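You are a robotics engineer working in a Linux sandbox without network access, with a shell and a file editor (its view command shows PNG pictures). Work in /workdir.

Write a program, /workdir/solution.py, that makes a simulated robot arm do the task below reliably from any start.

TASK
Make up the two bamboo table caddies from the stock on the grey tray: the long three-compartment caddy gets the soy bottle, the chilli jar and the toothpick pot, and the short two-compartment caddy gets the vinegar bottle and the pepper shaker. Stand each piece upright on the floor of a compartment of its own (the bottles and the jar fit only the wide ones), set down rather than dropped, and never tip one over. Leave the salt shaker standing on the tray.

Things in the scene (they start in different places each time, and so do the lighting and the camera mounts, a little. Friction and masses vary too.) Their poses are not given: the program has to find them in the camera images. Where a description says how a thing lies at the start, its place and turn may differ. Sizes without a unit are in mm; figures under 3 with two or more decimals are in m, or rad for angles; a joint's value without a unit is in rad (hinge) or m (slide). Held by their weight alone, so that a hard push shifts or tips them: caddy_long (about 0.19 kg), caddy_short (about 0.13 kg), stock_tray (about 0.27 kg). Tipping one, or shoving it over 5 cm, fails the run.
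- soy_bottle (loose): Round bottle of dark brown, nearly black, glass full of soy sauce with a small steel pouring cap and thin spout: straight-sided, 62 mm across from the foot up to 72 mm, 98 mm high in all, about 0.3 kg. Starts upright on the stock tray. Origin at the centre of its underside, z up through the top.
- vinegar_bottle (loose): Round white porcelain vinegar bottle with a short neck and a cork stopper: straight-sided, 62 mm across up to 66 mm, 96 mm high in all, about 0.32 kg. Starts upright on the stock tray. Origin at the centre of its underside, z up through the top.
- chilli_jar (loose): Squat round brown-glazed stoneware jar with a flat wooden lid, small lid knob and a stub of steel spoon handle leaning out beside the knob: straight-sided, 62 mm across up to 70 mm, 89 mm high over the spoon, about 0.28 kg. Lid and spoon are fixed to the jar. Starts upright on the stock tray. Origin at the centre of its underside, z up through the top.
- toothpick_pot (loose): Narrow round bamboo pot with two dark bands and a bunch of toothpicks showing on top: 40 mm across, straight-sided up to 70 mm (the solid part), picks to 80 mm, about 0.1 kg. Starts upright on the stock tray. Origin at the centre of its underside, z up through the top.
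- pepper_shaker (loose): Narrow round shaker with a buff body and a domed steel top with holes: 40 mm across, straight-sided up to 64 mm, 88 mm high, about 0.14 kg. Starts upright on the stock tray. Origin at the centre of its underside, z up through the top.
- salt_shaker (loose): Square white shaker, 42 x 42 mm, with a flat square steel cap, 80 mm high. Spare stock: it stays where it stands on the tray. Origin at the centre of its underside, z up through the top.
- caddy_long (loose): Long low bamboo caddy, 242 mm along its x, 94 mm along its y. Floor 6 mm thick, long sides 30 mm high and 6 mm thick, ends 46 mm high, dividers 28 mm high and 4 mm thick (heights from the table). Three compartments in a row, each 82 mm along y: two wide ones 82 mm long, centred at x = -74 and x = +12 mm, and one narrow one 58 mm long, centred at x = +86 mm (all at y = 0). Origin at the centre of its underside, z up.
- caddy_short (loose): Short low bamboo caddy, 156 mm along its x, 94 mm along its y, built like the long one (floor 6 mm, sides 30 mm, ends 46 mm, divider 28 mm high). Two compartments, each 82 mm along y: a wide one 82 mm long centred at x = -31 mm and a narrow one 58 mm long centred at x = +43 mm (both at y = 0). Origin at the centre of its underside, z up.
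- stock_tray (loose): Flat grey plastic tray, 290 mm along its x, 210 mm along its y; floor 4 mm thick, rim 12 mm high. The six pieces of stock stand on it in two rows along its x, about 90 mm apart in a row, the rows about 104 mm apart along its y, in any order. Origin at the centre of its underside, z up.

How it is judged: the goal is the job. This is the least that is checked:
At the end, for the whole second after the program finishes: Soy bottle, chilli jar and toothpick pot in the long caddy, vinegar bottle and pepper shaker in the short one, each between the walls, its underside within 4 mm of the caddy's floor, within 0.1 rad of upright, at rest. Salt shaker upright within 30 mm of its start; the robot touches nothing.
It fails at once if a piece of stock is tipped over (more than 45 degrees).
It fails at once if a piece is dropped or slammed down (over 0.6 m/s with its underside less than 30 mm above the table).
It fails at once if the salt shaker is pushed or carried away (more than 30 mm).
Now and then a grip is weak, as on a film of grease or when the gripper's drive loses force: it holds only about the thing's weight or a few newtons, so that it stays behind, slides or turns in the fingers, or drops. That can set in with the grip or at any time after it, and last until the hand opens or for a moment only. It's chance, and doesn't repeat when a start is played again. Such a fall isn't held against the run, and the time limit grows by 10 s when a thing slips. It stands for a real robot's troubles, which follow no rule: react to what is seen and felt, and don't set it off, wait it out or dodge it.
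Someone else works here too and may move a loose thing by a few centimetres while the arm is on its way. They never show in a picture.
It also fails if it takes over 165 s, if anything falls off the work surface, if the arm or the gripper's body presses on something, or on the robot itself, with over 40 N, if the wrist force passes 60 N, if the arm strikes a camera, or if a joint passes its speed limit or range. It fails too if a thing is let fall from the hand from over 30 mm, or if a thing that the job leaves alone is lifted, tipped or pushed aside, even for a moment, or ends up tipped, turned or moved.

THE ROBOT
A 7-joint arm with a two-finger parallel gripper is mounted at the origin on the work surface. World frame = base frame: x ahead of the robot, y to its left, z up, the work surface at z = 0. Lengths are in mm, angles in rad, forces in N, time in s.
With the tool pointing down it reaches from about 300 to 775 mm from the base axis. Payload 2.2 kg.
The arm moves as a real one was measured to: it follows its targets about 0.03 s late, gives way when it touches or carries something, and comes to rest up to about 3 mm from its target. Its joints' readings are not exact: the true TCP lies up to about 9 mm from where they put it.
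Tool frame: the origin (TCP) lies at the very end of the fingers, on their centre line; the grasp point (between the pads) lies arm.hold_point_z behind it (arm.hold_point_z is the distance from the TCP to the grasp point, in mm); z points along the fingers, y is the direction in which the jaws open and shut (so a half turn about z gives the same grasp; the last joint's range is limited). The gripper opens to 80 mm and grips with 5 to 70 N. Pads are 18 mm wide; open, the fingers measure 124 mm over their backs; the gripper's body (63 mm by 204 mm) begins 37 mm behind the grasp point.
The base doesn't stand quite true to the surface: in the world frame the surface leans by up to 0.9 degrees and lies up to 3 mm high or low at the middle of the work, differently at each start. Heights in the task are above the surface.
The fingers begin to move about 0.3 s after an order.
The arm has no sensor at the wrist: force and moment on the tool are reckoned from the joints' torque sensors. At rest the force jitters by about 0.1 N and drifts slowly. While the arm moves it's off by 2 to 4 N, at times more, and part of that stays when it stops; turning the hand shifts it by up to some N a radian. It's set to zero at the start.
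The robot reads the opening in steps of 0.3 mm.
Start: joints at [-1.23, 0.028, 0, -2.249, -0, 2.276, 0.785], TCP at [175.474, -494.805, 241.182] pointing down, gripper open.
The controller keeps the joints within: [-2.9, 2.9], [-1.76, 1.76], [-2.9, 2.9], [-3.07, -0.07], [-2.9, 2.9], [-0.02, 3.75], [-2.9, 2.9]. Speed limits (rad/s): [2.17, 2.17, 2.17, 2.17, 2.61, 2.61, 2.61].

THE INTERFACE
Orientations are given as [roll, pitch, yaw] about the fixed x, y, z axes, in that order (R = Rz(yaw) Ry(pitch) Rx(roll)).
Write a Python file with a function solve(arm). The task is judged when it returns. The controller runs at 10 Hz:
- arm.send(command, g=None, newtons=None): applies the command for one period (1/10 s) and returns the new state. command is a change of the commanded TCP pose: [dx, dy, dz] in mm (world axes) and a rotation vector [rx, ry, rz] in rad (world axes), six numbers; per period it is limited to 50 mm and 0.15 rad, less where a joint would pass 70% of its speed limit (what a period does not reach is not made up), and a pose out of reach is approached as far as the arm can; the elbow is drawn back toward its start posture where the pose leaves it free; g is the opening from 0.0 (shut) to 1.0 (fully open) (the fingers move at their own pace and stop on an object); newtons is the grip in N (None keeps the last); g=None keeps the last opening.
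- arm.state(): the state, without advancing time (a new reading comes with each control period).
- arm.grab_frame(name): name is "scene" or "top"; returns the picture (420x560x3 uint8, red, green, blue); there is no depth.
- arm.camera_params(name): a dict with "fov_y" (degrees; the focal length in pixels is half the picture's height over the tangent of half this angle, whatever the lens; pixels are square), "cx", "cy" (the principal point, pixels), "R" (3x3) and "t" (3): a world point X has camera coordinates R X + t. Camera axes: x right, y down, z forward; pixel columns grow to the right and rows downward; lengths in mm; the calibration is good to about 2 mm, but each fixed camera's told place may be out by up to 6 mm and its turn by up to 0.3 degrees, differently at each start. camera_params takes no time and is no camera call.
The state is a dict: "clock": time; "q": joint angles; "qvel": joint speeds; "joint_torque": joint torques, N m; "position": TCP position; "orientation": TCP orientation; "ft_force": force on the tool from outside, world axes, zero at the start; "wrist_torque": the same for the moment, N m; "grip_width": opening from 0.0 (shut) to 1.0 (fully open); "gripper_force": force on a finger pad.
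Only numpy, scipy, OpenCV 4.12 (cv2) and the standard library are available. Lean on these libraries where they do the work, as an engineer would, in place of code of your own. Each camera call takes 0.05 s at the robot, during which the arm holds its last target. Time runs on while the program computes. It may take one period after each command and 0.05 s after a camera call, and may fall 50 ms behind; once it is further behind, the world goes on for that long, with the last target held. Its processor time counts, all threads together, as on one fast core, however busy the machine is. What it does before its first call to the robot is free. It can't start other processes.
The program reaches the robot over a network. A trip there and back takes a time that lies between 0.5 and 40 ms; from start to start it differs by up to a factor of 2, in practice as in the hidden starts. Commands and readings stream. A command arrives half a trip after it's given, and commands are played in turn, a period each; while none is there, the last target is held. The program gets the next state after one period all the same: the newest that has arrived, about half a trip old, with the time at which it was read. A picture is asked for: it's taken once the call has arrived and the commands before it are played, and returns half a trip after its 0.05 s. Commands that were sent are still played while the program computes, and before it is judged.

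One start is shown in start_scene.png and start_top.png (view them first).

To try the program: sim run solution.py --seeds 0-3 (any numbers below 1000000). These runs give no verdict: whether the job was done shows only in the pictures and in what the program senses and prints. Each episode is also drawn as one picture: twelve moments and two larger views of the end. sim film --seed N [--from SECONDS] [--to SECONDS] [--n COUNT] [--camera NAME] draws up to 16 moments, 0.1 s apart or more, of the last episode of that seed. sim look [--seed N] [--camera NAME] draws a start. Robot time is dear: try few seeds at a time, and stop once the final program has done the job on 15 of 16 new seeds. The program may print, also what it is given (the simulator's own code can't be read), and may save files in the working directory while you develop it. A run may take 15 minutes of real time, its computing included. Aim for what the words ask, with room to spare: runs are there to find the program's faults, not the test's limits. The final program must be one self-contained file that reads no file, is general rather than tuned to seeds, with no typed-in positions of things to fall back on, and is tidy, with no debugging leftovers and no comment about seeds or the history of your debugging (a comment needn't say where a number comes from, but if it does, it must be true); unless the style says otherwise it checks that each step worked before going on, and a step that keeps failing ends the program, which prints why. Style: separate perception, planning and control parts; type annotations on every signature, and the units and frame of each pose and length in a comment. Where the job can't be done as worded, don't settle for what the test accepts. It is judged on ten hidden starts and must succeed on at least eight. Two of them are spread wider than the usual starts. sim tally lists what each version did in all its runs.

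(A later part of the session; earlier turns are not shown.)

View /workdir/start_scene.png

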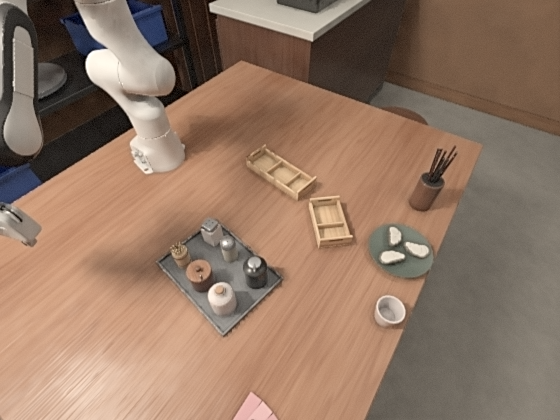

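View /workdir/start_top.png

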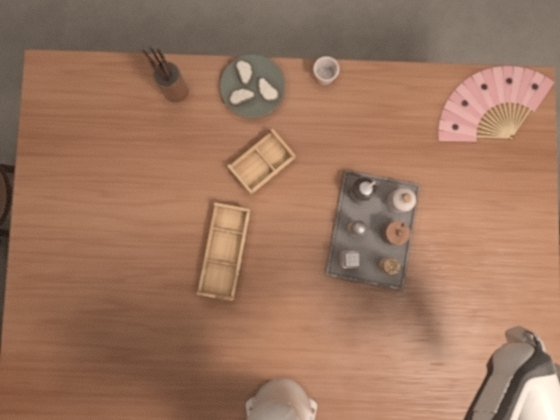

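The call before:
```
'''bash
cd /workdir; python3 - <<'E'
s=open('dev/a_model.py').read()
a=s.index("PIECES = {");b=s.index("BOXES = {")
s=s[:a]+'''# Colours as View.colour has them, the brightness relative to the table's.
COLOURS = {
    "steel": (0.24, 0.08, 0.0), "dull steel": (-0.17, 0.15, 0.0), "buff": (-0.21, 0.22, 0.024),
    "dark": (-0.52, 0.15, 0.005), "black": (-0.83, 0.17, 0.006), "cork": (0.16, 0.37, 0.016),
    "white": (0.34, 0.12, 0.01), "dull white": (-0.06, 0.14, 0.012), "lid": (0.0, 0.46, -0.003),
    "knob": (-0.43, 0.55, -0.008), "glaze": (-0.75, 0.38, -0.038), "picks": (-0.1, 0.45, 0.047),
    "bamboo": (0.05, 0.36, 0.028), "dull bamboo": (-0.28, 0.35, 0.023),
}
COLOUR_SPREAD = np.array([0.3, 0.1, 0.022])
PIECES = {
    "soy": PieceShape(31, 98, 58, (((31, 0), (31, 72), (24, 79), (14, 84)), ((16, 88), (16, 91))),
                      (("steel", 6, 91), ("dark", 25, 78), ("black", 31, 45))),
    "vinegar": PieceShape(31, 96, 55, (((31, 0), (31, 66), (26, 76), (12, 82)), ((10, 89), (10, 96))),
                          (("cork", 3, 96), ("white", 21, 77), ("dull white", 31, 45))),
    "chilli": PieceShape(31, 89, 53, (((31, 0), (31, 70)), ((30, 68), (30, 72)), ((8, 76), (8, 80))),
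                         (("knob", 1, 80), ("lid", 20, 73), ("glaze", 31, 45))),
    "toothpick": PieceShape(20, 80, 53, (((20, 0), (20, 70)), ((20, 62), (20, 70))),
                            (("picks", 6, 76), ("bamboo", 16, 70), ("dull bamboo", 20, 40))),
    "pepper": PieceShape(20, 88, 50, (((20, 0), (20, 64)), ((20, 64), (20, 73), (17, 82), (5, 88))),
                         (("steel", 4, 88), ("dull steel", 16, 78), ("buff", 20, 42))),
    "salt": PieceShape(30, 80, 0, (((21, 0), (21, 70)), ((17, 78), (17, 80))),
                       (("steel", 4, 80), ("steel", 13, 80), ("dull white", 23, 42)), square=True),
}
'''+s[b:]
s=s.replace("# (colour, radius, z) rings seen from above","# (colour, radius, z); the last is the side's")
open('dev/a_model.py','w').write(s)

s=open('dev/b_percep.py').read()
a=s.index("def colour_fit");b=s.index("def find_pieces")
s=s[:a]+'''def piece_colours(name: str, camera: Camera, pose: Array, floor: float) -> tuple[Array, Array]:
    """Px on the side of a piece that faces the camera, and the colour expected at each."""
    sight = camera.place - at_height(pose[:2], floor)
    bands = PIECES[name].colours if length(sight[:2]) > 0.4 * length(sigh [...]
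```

View /workdir/pics/z.png

```text
0 [('soy', 0.68, 0.25), ('vinegar', 0.51, 0.27), ('chilli', 0.48, 0.14), ('toothpick', 0.57, 0.17), ('pepper', 0.52, 0.33), ('salt', 0.39, 0.35)] set() 0
      [0.4  0.72 0.44] ['so m20/22 lo0 g30 h115 r573', 'vi m22/22 lo0 g29 h115 r649', 'ch m21/22 lo0 g24 h115 r700', 'pe m22/17 lo0 g23 h115 r628', 'to m21/22 lo0 g23 h115 r529']
1 [('soy', 0.49, 0.27), ('vinegar', 0.6, 0.17), ('chilli', 0.58, 0.24), ('toothpick', 0.59, 0.17), ('pepper', 0.37, 0.29), ('salt', 0.38, 0.28)] set() 0
      [0.34 0.74 0.43] ['so m21/22 lo0 g25 h115 r729', 'vi m20/21 lo0 g17 h115 r719', 'ch m22/19 lo0 g24 h115 r717', 'pe m21/22 lo0 g23 h115 r641', 'to m22/17 lo0 g23 h115 r745']
2 [('soy', 0.62, 0.25), ('vinegar', 0.62, 0.22), ('chilli', 0.55, 0.26), ('toothpick', 0.64, 0.16), ('pepper', 0.49, 0.33), ('salt', 0.53, 0.33)] set() 0
      [0.36 0.79 0.45] ['so m21/22 lo0 g28 h115 r572', 'vi m22/18 lo0 g31 h115 r595', 'ch m20/21 lo0 g24 h115 r706', 'pe m22/0 lo0 g23 h115 r611', 'to m20/21 lo0 g23 h115 r712']
3 [('soy', 0.61, 0.18), ('vinegar', 0.49, 0.27), ('chilli', 0.56, 0.14), ('toothpick', 0.43, 0.26), ('pepper', 0.43, 0.38), ('salt', 0.44, 0.34)] set() 0
      [0.33 0.68 0.46] ['so m21/22 lo0 g25 h115 r635', 'vi m22/22 lo0 g28 h115 r535', 'ch m22/21 lo0 g21 h115 r603', 'pe m20/19 lo0 g23 h115 r626', 'to m21/20 lo0 g23 h115 r664']
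4 [('soy', 0.58, 0.38), ('vinegar', 0.64, 0.21), ('chilli', 0.64, 0.35), ('toothpick', 0.58, 0.24), ('pepper', 0.35, 0.36), ('salt', 0.45, 0.26)] set() 0
      [0.34 0.76 0.43] ['so m21/22 lo0 g28 h115 r661', 'vi m22/22 lo0 g28 h115 r590', 'ch m22/21 lo0 g24 h115 r717', 'to m20/19 lo0 g23 h115 r769', 'pe m21/20 lo0 g23 h115 r637']
5 [('soy', 0.65, 0.32), ('vinegar', 0.73, 0.23), ('chilli', 0.6, 0.29), ('toothpick', 0.51, 0.18), ('pepper', 0.48, 0.38), ('salt', 0.47, 0.35)] set() 0
      [0.33 0.75 0.44] ['so m21/22 lo0 g31 h115 r665', 'vi m22/21 lo0 g20 h115 r667', 'ch m21/21 lo0 g24 h115 r524', 'pe m22/20 lo0 g23 h115 r695', 'to m22/21 lo0 g23 h115 r575']
6 [('soy', 0.73, 0.33), ('vinegar', 0.59, 0.31), ('chilli', 0.6, 0.36), ('toothpick', 0.58, 0.23), ('pepper', 0.43, 0.35), ('salt', 0.52, 0.31)] set() 0
      [0.33 0.77 0.44] ['so m22/22 lo0 g31 h115 r563', 'vi m22/21 lo0 g27 h115 r753', 'ch m22/21 lo0 g24 h115 r595', 'pe m22/20 lo0 g23 h115 r645', 'to m20/21 lo0 g23 h115 r746']
7 [('soy', 0.56, 0.18), ('vinegar', 0.55, 0.27), ('chilli', 0.59, 0.13), ('toothpick', 0.51, 0.18), ('pepper', 0.43, 0.37), ('salt', 0.45, 0.33)] set() 0
      [0.34 0.72 0.46] ['so m21/20 lo0 g34 h115 r609', 'vi m21/22 lo0 g27 h115 r702', 'ch m22/21 lo0 g18 h115 r676', 'pe m22/20 lo0 g23 h115 r621', 'to m21/17 lo0 g21 h115 r729']
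8 [('soy', 0.61, 0.24), ('vinegar', 0.55, 0.28), ('chilli', 0.57, 0.16), ('toothpick', 0.5, 0.21), ('pepper', 0.44, 0.33), ('salt', 0.55, 0.37)] set() 0
      [0.35 0.85 0.47] ['so m22/21 lo0 g21 h115 r573', 'vi m22/22 lo0 g33 h115 r498', 'ch m22/20 lo0 g24 h115 r570', 'pe m21/20 lo0 g23 h115 r658', 'to m21/19 lo0 g23 h115 r609']
9 [('soy', 0.6, 0.27), ('vinegar', 0.62, 0.21), ('chilli', 0.53, 0.3), ('toothpick', 0.5, 0.21), ('pepper', 0.5, 0.33), ('salt', 0.47, 0.31)] set() 0
      [0.34 0.96 0.46] ['so m21/22 lo0 g27 h115 r563', 'vi m20/22 lo0 g21 h115 r635', 'pe m22/22 lo0 g23 h115 r643', 'to m22/22 lo0 g29 h115 r490', 'ch m19/19 lo0 g23 h115 r600']
10 [('soy', 0.53, 0.23), ('vinegar', 0.54, 0.19), ('chilli', 0.51, 0.18), ('toothpick', 0.51, 0.17), ('pepper', 0.42, 0.29), ('salt', 0.43, 0.31)] set() 0
      [0.34 0.75 0.45] ['so m21/22 lo0 g42 h115 r611', 'vi m22/22 lo0 g31 h115 r634', 'to m22/18 lo0 g30 h115 r708', 'ch m20/19 lo0 g23 h115 r637', 'pe m22/21 lo0 g23 h115 r607']
11 [('soy', 0.65, 0.35), ('vinegar', 0.7, 0.27), ('chilli', 0.54, 0.34), ('toothpick', 0.6, 0.18), ('pepper', 0.49, 0.39), ('salt', 0.6, 0.34)] set() 0
      [0.31 0.7  0.42] ['so m22/21 lo0 g34 h115 r467', 'vi m21/22 lo0 g28 h115 r629', 'ch m22/22 lo0 g24 h115 r453', 'pe m21/20 lo0 g23 h115 r559', 'to m21/21 lo0 g23 h115 r553']
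12 [('soy', 0.66, 0.28), ('vinegar', 0.65, 0.28), ('chilli', 0.45, 0.2), ('toothpick', 0.56, 0.15), ('pepper', 0.43, 0.34), ('salt', 0.46, 0.38)] set() 0
      [0.34 0.7  0.44] ['so m20/22 lo0 g30 h115 r519', 'vi m20/22 lo0 g23 h115 r642', 'ch m21/21 lo0 g24 h115 r603', 'pe m21/21 lo0 g23 h115 r594', 'to m21/17 lo0 g23 h115 r674']
13 [('soy', 0.59, 0.22), ('vinegar', 0.54, 0.25), ('chilli', 0.49, 0.22), ('toothpick', 0.5, 0.18), ('pepper', 0.45, 0.33), ('salt', 0.43, 0.32)] set() 0
      [0.31 0.89 0.43] ['so m21/22 lo0 g27 h115 r578', 'vi m22/22 lo0 g27 h115 r585', 'ch m22/21 lo0 g24 h115 r740', 'pe m21/22 lo0 g23 h115 r659', 'to m21/19 lo0 g21 h115 r659']
14 [('soy', 0.65, 0.3), ('vinegar', 0.69, 0.3), ('chilli', 0.45, 0.25), ('toothpick', 0.39, 0.13), ('pepper', 0.41, 0.4), ('salt', 0.51, 0.35)] set() 0
      [0.32 0.78 0.45] ['so m21/22 lo0 g35 h115 r617', 'vi m15/21 lo0 g22 h115 r637', 'to m22/19 lo0 g23 h115 r719', 'pe m20/14 lo0 g23 h115 r690', 'ch m20/19 lo0 g23 h115 r669']
15 [('soy', 0.65, 0.25), ('vinegar', 0.63, 0.29), ('chilli', 0.52, 0.24), ('toothpick', 0.59, 0.16), ('pepper', 0.43, 0.36), ('salt', 0.55, 0.36)] set() 0
      [0.31 0.73 0.45] ['vi m21/21 lo0 g27 h115 r674', 'so m20/22 lo0 g28 h115 r624', 'ch m22/21 lo0 g24 h115 r676', 'pe m21/2 lo0 g23 h115 r643', 'to m21/22 lo0 g23 h115 r727']
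16 [('soy', 0.64, 0.23), ('vinegar', 0.65, 0.28), ('chilli', 0.66, 0.2), ('toothpick', 0.51, 0.21), ('pepper', 0.43, 0.31), ('salt', 0.39, 0.32)] set() 0
      [0.33 0.75 0.45] ['so m20/22 lo0 g29 h115 r566', 'vi m21/22 lo0 g27 h115 r732', 'ch m21/21 lo0 g24 h115 r649', 'pe m22/20 lo0 g23 h115 r650', 'to m22/21 lo0 g23 h115 r553']
17 [('soy', 0.61, 0.35), ('vinegar', 0.75, 0.35), ('chilli', 0.58, 0.36), ('toothpick', 0.5, 0.26), ('pepper', 0.5, 0.42), ('salt', 0.65, 0.3)] set() 0
      [0.33 0.73 0.43] ['so m21/21 lo0 g24 h115 r540', 'vi m21/22 lo0 g27 h115 r690', 'ch m22/21 lo0 g24 h115 r663', 'pe m20/17 lo0 g19 h115 r637', 'to m22/21 lo0 g23 h115 r686']
18 [('soy', 0.69, 0.27), ('vinegar', 0.59, 0.22), ('chilli', 0.53, 0.24), ('toothpick', 0.61, 0.22), ('pepper', 0.5, 0.31), ('salt', 0.49, 0.35)] set() 0
      [0.34 0.83 0.44] ['so m21/21 lo0 g24 h115 r710', 'vi m22/22 lo0 g36 h115 r619', 'pe m22/19 lo0 g23 h115 r693', 'ch m22/21 lo0 g24 h115 r728', 'to m22/21 lo0 g21 h115 r781']
19 [('soy', 0.63, 0.24), ('vinegar', 0.67, 0.26), ('chilli', 0.62, 0.21), ('toothpick', 0.56, 0.16), ('pepper', 0.43, 0.38), ('salt', 0.51, 0.34)] set() 0
      [0.33 0.72 0.45] ['so m20/22 lo0 g26 h115 r483', 'vi m22/22 lo0 g29 h115 r662', 'ch m22/22 lo0 g24 h115 r566', 'pe m22/21 lo0 g23 h115 r554', 'to m21/22 lo0 g23 h115 r617']
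[[  0.76   0.64   0.   500.  ]
 [  0.64  -0.76   0.   200.  ]
 [  0.     0.    -1.   100.  ]
 [  0.     0.     0.     1.  ]]
```

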